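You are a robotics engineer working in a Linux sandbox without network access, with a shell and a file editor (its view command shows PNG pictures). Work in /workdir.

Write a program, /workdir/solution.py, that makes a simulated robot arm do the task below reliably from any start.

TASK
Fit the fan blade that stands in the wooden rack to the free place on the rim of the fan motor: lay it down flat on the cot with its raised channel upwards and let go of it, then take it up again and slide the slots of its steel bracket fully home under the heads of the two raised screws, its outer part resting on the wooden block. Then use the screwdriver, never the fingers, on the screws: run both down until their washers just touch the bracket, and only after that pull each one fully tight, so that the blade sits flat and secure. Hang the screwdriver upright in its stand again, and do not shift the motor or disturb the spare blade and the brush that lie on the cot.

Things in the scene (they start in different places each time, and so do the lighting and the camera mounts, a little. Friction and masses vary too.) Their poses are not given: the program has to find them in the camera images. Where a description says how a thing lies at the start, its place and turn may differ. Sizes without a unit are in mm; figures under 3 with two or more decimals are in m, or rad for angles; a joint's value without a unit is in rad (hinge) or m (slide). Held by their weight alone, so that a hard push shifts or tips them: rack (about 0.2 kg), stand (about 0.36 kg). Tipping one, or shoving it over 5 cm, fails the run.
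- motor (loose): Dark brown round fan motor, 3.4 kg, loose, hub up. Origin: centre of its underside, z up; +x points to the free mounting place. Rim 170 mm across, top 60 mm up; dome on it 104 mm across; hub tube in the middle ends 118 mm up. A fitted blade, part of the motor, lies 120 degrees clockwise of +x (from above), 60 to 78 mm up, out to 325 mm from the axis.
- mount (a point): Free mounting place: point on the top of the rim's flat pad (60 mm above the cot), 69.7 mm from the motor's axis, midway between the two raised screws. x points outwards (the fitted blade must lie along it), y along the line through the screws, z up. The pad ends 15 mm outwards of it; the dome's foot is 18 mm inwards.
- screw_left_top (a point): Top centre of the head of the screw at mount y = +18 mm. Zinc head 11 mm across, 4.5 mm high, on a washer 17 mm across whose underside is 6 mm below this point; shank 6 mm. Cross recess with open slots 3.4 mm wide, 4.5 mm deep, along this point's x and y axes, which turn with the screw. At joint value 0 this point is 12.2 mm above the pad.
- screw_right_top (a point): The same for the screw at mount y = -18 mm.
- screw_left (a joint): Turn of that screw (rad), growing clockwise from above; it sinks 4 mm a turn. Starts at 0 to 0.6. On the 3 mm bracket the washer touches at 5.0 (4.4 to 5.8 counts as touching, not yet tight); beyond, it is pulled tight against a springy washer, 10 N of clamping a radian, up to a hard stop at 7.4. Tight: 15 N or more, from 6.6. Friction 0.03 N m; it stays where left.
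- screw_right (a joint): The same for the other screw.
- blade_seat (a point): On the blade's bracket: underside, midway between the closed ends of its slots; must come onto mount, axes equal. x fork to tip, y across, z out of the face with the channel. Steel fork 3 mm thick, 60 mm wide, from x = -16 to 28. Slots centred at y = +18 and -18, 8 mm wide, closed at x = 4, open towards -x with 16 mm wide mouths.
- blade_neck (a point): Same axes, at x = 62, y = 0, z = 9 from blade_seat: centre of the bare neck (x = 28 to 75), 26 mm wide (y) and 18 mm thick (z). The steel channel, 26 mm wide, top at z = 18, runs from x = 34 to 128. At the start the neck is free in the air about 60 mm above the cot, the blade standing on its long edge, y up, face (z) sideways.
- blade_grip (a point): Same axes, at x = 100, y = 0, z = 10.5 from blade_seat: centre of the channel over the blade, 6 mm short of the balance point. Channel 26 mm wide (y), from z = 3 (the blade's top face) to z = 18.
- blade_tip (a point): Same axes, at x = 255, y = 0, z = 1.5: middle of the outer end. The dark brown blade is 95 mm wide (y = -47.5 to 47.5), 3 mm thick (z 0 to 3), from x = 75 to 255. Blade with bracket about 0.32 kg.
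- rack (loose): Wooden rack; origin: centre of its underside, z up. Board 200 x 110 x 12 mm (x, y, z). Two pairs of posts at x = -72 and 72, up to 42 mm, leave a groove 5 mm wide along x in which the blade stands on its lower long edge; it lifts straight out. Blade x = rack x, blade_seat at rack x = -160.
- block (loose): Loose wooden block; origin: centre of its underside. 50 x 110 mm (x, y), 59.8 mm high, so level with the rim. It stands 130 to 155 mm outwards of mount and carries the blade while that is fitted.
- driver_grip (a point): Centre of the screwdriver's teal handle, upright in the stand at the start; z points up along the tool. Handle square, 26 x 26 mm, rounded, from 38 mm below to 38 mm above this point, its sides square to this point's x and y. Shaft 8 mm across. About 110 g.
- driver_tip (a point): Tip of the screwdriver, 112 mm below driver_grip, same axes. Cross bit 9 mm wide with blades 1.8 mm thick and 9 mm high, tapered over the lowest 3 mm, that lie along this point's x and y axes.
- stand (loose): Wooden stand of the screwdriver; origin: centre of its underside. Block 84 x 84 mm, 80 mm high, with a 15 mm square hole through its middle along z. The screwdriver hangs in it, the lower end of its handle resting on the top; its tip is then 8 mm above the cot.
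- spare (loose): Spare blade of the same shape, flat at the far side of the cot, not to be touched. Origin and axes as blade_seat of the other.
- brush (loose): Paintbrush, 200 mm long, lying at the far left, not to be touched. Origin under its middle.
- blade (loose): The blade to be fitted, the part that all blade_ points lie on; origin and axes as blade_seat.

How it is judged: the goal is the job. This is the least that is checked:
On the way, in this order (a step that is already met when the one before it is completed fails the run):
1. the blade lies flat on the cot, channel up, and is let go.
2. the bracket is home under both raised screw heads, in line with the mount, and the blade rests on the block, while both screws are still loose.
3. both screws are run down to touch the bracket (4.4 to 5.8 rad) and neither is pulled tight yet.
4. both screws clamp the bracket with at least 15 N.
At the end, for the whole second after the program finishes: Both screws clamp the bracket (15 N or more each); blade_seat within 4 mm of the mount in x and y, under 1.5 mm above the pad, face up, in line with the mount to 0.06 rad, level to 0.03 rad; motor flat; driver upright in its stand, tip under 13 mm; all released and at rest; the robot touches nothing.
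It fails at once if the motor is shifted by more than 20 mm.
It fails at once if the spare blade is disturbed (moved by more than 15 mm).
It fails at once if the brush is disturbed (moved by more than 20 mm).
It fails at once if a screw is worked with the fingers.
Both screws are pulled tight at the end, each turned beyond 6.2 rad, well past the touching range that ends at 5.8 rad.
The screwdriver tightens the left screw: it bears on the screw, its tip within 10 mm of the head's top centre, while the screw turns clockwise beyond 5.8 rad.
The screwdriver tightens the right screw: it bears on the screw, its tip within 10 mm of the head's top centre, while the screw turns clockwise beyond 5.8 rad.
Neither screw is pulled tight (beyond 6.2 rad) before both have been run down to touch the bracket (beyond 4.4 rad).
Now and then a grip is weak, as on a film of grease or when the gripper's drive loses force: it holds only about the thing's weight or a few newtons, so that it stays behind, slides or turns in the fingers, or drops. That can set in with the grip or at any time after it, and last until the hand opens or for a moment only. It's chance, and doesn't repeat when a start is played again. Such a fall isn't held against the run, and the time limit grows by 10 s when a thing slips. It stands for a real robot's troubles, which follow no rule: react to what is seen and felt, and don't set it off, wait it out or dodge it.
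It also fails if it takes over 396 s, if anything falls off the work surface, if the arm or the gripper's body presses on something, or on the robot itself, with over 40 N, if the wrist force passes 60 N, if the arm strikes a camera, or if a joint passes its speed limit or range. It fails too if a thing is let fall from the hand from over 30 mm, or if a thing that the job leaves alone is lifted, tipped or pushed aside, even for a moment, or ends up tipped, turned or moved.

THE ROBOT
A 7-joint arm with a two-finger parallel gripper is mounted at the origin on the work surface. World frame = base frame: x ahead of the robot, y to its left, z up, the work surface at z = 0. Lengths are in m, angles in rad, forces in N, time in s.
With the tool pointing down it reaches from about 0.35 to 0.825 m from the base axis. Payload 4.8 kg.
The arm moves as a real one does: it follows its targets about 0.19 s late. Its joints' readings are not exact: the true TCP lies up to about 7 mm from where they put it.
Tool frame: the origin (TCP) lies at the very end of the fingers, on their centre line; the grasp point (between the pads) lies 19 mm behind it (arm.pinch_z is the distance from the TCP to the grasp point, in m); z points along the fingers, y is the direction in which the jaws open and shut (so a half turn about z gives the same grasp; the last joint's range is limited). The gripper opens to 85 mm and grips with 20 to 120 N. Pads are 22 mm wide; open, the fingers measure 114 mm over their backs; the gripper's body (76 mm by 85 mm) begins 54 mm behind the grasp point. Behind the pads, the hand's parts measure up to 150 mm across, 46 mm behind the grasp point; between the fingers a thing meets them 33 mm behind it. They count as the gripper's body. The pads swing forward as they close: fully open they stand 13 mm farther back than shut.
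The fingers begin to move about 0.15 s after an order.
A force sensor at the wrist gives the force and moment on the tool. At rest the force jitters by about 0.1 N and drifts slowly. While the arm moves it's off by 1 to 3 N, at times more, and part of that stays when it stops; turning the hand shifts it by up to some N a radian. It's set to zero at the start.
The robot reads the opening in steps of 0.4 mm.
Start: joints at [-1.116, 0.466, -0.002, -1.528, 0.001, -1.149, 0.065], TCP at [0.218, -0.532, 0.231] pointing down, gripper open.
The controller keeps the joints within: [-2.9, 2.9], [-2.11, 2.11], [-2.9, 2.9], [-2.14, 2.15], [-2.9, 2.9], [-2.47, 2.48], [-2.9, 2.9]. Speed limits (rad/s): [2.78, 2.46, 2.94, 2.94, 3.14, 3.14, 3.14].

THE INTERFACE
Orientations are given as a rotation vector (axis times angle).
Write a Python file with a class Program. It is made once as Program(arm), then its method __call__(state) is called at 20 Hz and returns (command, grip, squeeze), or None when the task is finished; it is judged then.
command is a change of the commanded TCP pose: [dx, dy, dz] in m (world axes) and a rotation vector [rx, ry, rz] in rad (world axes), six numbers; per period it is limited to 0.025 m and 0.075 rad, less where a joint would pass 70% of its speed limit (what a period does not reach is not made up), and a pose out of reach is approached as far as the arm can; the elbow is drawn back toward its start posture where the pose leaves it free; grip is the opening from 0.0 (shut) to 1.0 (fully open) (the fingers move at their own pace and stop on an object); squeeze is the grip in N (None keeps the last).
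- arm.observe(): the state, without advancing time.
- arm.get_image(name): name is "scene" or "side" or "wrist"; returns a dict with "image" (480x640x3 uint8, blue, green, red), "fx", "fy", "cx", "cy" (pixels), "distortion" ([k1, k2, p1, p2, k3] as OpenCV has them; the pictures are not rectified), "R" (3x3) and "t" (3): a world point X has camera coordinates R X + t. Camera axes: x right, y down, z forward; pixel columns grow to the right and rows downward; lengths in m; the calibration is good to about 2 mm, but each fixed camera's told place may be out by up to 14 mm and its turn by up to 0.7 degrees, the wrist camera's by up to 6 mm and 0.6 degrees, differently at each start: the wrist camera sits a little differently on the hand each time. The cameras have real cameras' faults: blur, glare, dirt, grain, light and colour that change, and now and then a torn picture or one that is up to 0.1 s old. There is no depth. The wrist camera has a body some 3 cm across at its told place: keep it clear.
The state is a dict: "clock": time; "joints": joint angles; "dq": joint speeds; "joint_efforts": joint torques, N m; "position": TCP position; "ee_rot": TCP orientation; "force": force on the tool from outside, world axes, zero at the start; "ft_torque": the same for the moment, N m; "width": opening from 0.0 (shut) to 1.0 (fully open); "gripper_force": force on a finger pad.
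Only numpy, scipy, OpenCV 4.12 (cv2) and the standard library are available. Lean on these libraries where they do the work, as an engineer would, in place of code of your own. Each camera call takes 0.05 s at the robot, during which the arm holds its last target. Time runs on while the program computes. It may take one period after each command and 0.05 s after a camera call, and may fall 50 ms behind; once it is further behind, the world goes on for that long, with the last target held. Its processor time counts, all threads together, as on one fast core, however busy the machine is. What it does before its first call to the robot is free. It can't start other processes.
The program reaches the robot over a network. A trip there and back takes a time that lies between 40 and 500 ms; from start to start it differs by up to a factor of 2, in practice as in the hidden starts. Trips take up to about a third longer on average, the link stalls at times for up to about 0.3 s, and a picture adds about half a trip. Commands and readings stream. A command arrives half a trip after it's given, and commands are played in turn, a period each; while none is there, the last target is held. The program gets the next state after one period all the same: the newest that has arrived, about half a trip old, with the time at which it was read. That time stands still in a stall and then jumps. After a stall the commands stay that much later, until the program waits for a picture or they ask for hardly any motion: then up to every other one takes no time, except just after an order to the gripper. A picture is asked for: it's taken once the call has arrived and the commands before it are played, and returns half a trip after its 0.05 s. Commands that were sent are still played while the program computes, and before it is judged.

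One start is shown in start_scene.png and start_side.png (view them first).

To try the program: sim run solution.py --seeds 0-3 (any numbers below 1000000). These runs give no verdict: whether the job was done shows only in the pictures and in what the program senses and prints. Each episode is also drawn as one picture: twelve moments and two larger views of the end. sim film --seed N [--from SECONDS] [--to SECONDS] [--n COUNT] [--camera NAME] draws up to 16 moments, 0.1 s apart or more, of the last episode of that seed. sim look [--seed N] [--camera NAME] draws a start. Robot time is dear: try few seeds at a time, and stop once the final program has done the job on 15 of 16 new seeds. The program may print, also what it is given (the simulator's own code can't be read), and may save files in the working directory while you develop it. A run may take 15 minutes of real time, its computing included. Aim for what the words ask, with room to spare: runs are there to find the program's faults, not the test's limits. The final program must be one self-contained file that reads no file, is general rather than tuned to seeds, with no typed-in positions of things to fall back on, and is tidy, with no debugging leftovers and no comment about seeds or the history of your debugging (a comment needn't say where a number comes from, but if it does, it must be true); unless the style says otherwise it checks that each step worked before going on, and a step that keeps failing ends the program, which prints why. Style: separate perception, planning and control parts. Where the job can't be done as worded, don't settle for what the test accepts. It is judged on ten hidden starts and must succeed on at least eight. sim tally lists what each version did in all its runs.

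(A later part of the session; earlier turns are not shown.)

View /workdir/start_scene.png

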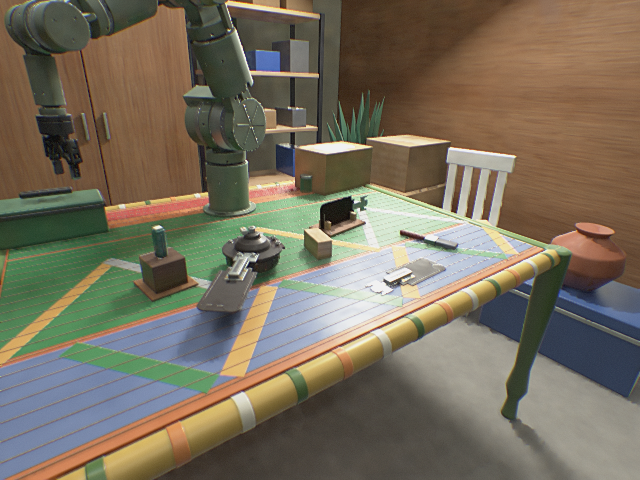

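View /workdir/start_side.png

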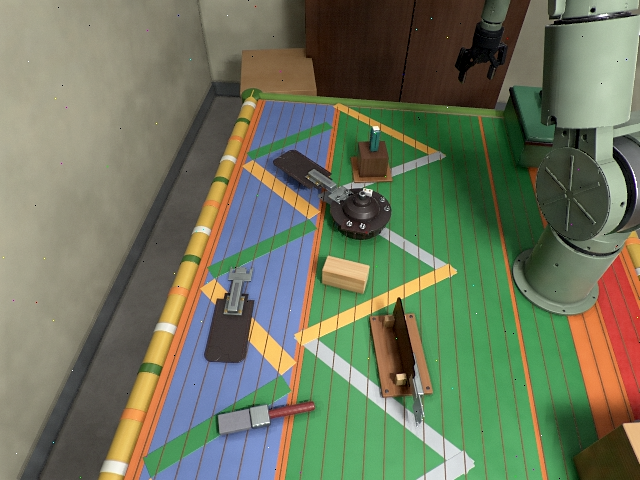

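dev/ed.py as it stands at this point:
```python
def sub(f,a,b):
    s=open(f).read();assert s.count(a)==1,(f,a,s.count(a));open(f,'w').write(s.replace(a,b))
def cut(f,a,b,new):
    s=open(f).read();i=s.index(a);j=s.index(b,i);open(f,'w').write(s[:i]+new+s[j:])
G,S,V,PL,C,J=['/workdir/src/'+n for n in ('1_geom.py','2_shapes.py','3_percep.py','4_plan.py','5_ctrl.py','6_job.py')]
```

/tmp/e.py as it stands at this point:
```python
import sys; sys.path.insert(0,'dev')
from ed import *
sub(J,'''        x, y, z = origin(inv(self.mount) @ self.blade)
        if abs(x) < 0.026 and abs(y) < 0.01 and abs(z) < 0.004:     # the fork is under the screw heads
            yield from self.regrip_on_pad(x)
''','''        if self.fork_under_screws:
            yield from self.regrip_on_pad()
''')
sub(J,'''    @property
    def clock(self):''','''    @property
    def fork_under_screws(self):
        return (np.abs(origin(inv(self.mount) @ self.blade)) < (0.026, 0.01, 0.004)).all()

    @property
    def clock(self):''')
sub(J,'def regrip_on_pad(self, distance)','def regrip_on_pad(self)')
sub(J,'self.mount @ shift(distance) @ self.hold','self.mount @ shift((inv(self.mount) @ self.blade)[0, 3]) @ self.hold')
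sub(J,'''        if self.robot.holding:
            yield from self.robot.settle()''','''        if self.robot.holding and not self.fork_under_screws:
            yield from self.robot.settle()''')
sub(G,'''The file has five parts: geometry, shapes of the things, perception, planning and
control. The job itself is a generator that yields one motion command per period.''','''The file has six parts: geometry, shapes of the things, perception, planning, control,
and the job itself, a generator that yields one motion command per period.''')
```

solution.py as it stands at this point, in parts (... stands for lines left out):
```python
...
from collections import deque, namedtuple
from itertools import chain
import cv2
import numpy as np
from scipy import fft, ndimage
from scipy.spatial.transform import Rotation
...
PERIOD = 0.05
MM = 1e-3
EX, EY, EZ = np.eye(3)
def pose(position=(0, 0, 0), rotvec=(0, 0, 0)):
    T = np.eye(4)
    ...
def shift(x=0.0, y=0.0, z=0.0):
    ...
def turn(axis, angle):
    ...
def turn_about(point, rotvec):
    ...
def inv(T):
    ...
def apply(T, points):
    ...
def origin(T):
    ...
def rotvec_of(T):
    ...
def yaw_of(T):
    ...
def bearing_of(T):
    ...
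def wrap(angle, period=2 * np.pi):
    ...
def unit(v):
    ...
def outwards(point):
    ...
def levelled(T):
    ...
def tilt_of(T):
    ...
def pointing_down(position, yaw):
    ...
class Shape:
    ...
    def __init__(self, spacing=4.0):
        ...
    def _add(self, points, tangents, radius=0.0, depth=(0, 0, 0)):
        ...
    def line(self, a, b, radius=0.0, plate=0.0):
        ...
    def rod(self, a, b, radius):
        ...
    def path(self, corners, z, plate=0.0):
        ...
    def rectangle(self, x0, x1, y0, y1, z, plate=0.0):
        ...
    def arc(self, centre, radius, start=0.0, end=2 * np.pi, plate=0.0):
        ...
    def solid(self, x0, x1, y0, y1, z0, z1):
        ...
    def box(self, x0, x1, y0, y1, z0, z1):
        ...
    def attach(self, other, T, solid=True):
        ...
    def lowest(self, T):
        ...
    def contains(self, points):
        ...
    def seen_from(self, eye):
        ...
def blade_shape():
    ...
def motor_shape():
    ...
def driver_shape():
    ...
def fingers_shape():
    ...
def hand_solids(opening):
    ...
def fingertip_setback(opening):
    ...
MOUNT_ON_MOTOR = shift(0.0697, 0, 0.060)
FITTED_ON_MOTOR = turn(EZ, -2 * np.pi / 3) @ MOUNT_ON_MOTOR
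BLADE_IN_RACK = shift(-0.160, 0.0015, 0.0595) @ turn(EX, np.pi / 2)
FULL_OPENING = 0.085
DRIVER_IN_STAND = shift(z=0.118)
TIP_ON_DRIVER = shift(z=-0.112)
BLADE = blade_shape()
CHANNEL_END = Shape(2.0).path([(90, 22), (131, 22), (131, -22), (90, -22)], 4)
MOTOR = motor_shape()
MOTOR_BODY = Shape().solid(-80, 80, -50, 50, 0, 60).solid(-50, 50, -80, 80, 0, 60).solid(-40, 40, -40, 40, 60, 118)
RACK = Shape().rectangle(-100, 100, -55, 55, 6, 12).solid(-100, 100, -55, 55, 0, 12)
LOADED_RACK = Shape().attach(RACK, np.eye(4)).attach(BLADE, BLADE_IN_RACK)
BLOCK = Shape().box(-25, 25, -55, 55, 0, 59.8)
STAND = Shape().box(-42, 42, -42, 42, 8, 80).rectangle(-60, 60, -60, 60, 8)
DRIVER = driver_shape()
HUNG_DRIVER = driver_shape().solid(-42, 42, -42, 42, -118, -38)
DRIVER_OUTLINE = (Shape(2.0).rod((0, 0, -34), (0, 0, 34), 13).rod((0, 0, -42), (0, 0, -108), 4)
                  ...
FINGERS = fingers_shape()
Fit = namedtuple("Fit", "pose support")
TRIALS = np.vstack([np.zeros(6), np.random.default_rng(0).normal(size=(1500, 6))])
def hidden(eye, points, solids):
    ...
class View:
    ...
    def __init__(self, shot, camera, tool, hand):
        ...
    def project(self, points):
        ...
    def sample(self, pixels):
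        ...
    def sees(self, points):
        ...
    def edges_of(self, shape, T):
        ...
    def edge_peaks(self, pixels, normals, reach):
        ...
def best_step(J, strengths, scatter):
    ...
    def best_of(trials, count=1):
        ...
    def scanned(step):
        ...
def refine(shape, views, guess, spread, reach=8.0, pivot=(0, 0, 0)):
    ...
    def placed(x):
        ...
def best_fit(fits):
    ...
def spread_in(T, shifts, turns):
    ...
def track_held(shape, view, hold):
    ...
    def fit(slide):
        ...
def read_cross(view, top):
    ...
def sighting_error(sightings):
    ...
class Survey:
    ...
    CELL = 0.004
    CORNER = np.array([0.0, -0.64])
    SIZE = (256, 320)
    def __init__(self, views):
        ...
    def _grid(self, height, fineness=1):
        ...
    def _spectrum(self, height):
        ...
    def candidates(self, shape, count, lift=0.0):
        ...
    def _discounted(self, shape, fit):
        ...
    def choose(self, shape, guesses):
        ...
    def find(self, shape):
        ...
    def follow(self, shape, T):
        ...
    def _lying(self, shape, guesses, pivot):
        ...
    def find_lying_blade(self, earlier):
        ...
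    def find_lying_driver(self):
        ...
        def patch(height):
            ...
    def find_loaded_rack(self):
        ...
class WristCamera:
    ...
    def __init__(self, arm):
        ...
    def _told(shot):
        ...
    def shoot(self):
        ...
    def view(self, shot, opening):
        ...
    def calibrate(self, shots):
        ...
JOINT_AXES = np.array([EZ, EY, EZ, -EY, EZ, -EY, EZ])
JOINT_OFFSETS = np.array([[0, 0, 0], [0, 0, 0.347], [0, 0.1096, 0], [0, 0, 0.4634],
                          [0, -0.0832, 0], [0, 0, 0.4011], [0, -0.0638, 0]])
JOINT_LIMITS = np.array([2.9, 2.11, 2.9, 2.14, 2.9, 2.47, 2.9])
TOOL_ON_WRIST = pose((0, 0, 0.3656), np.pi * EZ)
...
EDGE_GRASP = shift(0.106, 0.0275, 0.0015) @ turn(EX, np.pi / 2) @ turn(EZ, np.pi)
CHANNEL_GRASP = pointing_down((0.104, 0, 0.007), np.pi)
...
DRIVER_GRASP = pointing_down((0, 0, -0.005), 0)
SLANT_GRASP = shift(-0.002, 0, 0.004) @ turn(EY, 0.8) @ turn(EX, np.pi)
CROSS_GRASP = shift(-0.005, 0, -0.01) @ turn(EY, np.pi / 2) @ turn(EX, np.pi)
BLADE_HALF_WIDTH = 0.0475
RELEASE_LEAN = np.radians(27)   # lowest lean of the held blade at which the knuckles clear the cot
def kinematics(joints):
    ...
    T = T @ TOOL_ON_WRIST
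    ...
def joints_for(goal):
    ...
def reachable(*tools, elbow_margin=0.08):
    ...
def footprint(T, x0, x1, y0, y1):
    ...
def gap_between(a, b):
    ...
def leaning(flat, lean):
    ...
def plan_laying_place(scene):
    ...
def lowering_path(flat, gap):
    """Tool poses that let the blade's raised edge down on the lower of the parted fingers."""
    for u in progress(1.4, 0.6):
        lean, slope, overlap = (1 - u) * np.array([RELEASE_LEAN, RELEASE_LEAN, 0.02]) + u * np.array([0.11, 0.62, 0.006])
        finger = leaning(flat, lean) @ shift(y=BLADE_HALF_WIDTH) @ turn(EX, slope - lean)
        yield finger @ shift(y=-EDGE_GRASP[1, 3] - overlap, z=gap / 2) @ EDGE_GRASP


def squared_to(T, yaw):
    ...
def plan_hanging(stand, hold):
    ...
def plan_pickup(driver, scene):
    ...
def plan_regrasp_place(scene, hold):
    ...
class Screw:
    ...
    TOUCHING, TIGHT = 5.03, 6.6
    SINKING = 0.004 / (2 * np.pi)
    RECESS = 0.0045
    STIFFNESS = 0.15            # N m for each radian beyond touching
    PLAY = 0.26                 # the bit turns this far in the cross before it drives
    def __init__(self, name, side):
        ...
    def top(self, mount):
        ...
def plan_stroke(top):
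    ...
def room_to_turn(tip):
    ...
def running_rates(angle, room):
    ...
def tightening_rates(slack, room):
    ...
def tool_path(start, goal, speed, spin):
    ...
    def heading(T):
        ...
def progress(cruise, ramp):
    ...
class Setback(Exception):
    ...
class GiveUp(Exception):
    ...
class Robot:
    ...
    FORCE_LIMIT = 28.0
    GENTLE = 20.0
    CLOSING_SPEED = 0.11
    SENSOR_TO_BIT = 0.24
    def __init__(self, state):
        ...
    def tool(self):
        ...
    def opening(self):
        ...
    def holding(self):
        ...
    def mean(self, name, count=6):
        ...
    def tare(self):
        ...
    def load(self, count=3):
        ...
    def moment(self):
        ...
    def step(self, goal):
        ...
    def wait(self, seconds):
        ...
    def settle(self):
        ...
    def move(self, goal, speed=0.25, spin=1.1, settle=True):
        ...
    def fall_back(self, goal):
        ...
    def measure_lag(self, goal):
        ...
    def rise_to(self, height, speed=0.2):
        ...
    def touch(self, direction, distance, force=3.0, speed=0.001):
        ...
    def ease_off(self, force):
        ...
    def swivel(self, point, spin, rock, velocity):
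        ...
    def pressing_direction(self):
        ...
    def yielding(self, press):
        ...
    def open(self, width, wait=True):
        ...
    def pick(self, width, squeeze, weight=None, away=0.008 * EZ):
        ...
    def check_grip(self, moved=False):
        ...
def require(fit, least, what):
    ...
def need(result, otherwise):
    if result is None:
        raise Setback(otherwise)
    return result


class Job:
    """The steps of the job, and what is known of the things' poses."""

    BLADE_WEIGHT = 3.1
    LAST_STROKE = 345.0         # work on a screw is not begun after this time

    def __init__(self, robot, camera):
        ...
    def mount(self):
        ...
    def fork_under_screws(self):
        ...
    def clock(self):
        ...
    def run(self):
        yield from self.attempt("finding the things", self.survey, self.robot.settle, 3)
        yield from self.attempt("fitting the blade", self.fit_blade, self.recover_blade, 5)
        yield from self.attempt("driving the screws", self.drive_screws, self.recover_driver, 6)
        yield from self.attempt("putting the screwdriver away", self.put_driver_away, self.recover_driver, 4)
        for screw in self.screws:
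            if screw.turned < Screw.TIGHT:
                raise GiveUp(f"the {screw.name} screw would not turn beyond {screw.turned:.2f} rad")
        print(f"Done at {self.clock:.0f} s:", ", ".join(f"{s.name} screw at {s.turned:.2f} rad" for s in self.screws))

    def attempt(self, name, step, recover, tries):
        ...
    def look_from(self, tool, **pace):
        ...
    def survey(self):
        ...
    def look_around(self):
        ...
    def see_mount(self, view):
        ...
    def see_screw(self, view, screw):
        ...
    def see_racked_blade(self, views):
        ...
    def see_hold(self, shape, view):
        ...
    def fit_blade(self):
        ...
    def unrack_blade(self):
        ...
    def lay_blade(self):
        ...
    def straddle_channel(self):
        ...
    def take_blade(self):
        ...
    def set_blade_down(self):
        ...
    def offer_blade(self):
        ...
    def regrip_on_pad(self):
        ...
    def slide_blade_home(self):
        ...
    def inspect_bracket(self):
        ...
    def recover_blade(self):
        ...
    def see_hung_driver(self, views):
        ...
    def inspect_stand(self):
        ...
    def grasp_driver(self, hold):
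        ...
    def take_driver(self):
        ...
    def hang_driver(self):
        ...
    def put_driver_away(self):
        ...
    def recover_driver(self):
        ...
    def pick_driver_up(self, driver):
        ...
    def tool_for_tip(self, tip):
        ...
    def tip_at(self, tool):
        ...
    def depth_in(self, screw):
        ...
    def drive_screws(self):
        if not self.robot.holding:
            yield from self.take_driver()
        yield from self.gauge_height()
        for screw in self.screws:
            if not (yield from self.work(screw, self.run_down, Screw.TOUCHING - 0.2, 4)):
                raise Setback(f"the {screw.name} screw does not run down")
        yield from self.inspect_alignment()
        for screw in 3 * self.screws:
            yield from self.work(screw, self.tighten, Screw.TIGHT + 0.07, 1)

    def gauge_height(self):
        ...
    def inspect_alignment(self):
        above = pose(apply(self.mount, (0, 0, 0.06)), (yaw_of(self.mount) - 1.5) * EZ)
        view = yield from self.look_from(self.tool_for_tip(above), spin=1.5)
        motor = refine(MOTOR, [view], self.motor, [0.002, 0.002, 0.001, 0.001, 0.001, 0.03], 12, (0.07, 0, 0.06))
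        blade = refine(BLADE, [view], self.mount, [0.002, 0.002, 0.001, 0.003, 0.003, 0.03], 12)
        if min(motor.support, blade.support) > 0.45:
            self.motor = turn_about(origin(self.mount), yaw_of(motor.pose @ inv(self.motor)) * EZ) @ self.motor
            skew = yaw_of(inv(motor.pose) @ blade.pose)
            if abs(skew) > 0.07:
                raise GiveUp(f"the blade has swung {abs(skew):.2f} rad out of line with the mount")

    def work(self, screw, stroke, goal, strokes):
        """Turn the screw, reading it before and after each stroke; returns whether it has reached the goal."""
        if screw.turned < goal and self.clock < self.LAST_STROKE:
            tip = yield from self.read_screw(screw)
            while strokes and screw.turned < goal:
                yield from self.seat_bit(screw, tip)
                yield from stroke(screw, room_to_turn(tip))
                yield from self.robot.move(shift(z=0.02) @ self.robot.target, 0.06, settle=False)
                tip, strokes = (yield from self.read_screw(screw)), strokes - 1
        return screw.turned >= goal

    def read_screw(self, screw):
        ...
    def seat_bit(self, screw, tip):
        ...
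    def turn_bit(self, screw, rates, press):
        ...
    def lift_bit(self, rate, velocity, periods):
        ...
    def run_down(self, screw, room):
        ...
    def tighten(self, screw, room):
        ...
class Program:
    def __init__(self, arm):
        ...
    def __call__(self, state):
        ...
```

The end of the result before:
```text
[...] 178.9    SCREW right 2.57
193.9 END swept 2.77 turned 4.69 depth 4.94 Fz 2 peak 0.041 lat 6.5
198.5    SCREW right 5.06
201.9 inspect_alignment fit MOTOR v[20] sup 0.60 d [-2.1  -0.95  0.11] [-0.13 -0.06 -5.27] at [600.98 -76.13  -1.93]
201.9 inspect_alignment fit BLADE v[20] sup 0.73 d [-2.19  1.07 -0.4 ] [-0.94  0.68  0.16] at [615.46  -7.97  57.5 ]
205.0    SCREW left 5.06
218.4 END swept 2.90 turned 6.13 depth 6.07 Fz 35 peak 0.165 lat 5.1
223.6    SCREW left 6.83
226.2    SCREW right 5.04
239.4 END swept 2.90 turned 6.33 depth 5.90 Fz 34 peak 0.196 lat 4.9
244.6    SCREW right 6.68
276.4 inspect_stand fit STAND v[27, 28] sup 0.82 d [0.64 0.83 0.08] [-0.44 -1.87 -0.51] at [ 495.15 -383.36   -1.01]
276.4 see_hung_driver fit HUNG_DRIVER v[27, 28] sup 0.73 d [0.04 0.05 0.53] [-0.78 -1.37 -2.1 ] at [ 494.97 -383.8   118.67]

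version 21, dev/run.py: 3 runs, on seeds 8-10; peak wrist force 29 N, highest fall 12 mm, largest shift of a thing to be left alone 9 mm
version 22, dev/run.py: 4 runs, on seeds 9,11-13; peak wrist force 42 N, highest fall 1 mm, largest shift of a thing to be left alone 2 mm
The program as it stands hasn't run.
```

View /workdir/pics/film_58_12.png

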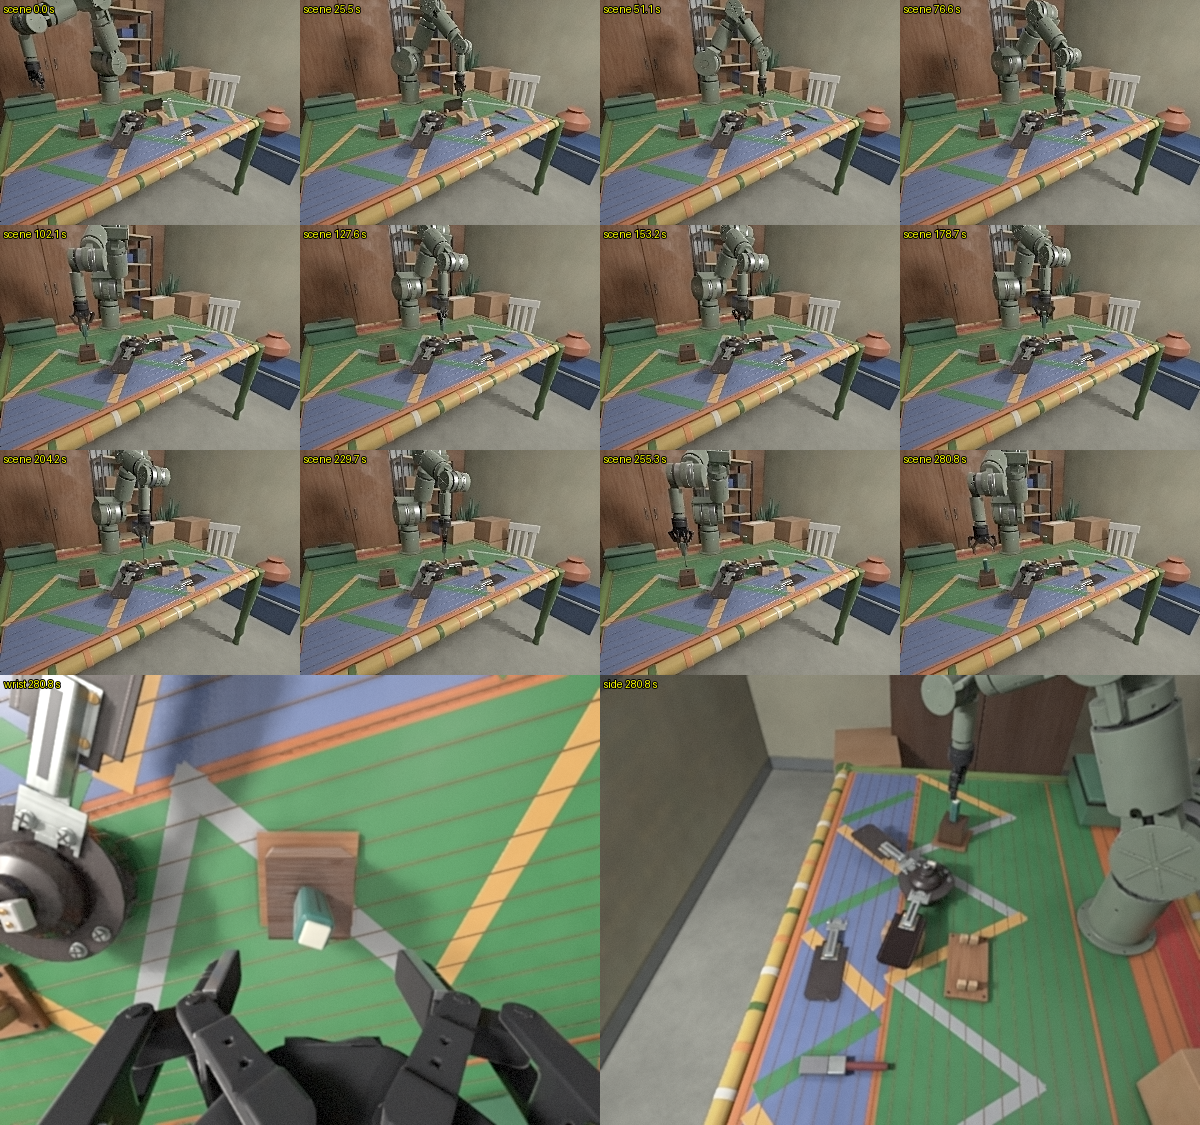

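```bash
cd /workdir && cat > /tmp/e.py <<'E'
import sys; sys.path.insert(0,'dev')
from ed import *
sub(J,'''    LAST_STROKE = 345.0         # work on a screw is not begun after this time
''','''    LATE = 330.0                # from this time on, a screw that is only just tight gets no further pull
''')
sub(J,'''            yield from self.work(screw, self.tighten, Screw.TIGHT + 0.07, 1)
''','''            margin = 0.07 if self.clock < self.LATE else 0.0
            yield from self.work(screw, self.tighten, Screw.TIGHT + margin, 1)
        yield from self.inspect_alignment()
''')
sub(J,'if screw.turned < goal and self.clock < self.LAST_STROKE:','if screw.turned < goal:')
cut(J,'''        if min(motor.support, blade.support) > 0.45:''','''    def work(''','''        if min(motor.support, blade.support) < 0.45:
            return self.report("the blade's alignment could not be seen")
        self.motor = turn_about(origin(self.mount), yaw_of(motor.pose @ inv(self.motor)) * EZ) @ self.motor
        error = inv(motor.pose @ MOUNT_ON_MOTOR) @ blade.pose
        offset, skew = np.hypot(*error[:2, 3]), abs(yaw_of(error))
        self.report(f"blade seated to {offset / MM:.1f} mm and {skew:.3f} rad")
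        if skew > 0.07:
            raise GiveUp("the blade has swung out of line with the mount")

''')
sub(J,'''        print(f"Done at {self.clock:.0f} s:", ", ".join(f"{s.name} screw at {s.turned:.2f} rad" for s in self.screws))
''','''        self.report("done, screwdriver in its stand")

    def report(self, news):
        print(f"{self.clock:.0f} s", news, *(f"{s.name} screw at {s.turned:.2f} rad" for s in self.screws), sep=", ")
''')
E
python3 /tmp/e.py; cat src/[1-9]*.py > solution.py; cp solution.py dev/P.py
python3 - <<'E'
import ast,re,collections
s=open('solution.py').read();t=ast.parse(s)
w=collections.Counter(re.findall(r'[A-Za-z_]\w*',s))
for n in ast.walk(t):
    if isinstance(n,(ast.FunctionDef,ast.ClassDef)) and w[n.name]<2: print('unused',n.name)
    if isinstance(n,ast.Attribute) and isinstance(n.ctx,ast.Store) and w[n.attr]<2: print('attr',n.attr)
    if isinstance(n,ast.Name) and isinstance(n.ctx,ast.Store) and w[n.id]<2: print('name',n.id)
    if isinstance(n,ast.FunctionDef):
        st={x.id for x in ast.walk(n) if isinstance(x,ast.Name) and isinstance(x.ctx,ast.Store)}|{a.arg for a in n.args.args}
        ld={x.id for x in ast.walk(n) if isinstance(x,ast.Name) and isinstance(x.ctx,ast.Load)}
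        if st-ld-{'_','self'}: print(n.name,st-ld)
L=s.split('\n')
for i,l in enumerate(L):
    if len(l)>120: print(i+1,len(l),l)
    if l.startswith('# ---'): print(i+1,[x=='' for x in L[i-3:i+3]],l[-15:])
print(len(L), re.findall(r'(?i)seed|debug|dbg|open\([\'"]',s))
import importlib.util as u; sp=u.spec_from_file_location('s','solution.py');m=u.module_from_spec(sp);sp.loader.exec_module(m)
E
```

```text
unused Program
unused __call__
17 [True, False, True, False, True, False] ------ geometry
94 [False, True, True, False, True, False] -------- shapes
271 [False, True, True, False, True, False] ---- perception
597 [False, True, True, False, True, False] ------ planning
684 121         lean, slope, overlap = (1 - u) * np.array([RELEASE_LEAN, RELEASE_LEAN, 0.02]) + u * np.array([0.11, 0.62, 0.006])
789 [False, True, True, False, True, False] ------- control
968 [False, True, True, False, True, False] ------- the job
1487 []
```

```bash
cd /workdir && cat > /tmp/e.py <<'E'
import sys; sys.path.insert(0,'dev')
from ed import *
sub(PL,'''    for u in progress(1.4, 0.6):
        lean, slope, overlap = (1 - u) * np.array([RELEASE_LEAN, RELEASE_LEAN, 0.02]) + u * np.array([0.11, 0.62, 0.006])
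''','''    first, last = np.array([(RELEASE_LEAN, RELEASE_LEAN, 0.02), (0.11, 0.62, 0.006)])
    for u in progress(1.4, 0.6):
        lean, slope, overlap = first + u * (last - first)
''')
E
python3 /tmp/e.py; cat src/[1-9]*.py > solution.py; cp solution.py dev/P.py; nproc; time sim run solution.py --seeds 100-105 2>&1 | tee -a dev/val.txt
```

```text
4
seed 100: ran (282.42 s, 6.81 s of it while the program computed)
  peaks (forces smoothed over 0.04 s; joint_speed as a share of its limit): {'wrist_N': 43.93, 'joint_speed': 0.48}
  printed:
    203 s, blade seated to 2.6 mm and 0.000 rad, left screw at 5.05 rad, right screw at 5.07 rad
    249 s, blade seated to 2.5 mm and 0.000 rad, left screw at 6.87 rad, right screw at 6.77 rad
    280 s, done, screwdriver in its stand, left screw at 6.87 rad, right screw at 6.77 rad
seed 101: ran (322.2 s, 6.3 s of it while the program computed)
  peaks (forces smoothed over 0.04 s; joint_speed as a share of its limit): {'wrist_N': 43.26, 'joint_speed': 0.46}
  printed:
    201 s, blade seated to 2.0 mm and 0.005 rad, left screw at 5.07 rad, right screw at 5.05 rad
    289 s, blade seated to 2.1 mm and 0.004 rad, left screw at 6.73 rad, right screw at 6.59 rad
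    Stopped at 320 s: the right screw would not turn beyond 6.59 rad
seed 102: ran (369.63 s, 6.3 s of it while the program computed)
  peaks (forces smoothed over 0.04 s; joint_speed as a share of its limit): {'wrist_N': 36.43, 'joint_speed': 0.46}
  printed:
    202 s, blade seated to 1.1 mm and 0.001 rad, left screw at 5.06 rad, right screw at 5.06 rad
    335 s, blade seated to 1.1 mm and 0.002 rad, left screw at 6.65 rad, right screw at 6.71 rad
    367 s, done, screwdriver in its stand, left screw at 6.65 rad, right screw at 6.71 rad
seed 103: ran (284.52 s, 6.36 s of it while the program computed)
  peaks (forces smoothed over 0.04 s; joint_speed as a share of its limit): {'wrist_N': 47.17, 'joint_speed': 0.46}
  printed:
    205 s, blade seated to 0.9 mm and 0.004 rad, left screw at 5.05 rad, right screw at 5.04 rad
    252 s, blade seated to 1.0 mm and 0.004 rad, left screw at 6.97 rad, right screw at 6.83 rad
    282 s, done, screwdriver in its stand, left screw at 6.97 rad, right screw at 6.83 rad
seed 104: ran (271.31 s, 5.51 s of it while the program computed)
  peaks (forces smoothed over 0.04 s; joint_speed as a share of its limit): {'wrist_N': 37.81, 'joint_speed': 0.46}
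  printed:
    196 s, blade seated to 0.8 mm and 0.003 rad, left screw at 5.04 rad, right screw at 5.04 rad
    240 s, blade seated to 0.9 mm and 0.005 rad, left screw at 6.85 rad, right screw at 6.87 rad
    269 s, done, screwdriver in its stand, left screw at 6.85 rad, right screw at 6.87 rad
seed 105: ran (279.12 s, 5.47 s of it while the program computed)
  peaks (forces smoothed over 0.04 s; joint_speed as a share of its limit): {'wrist_N': 39.1, 'joint_speed': 0.46}
  printed:
    199 s, blade seated to 0.6 mm and 0.008 rad, left screw at 5.06 rad, right screw at 5.04 rad
    245 s, blade seated to 0.5 mm and 0.008 rad, left screw at 6.79 rad, right screw at 6.69 rad
    277 s, done, screwdriver in its stand, left screw at 6.79 rad, right screw at 6.69 rad
seed 100 drawn, picture: /workdir/pics/film_64_100.png
seed 101 drawn, picture: /workdir/pics/film_64_101.png
seed 102 drawn, picture: /workdir/pics/film_64_102.png
seed 103 drawn, picture: /workdir/pics/film_64_103.png
seed 104 drawn, picture: /workdir/pics/film_64_104.png
seed 105 drawn, picture: /workdir/pics/film_64_105.png
6 run

real	12m42.424s
user	0m0.025s
sys	0m0.017s
```

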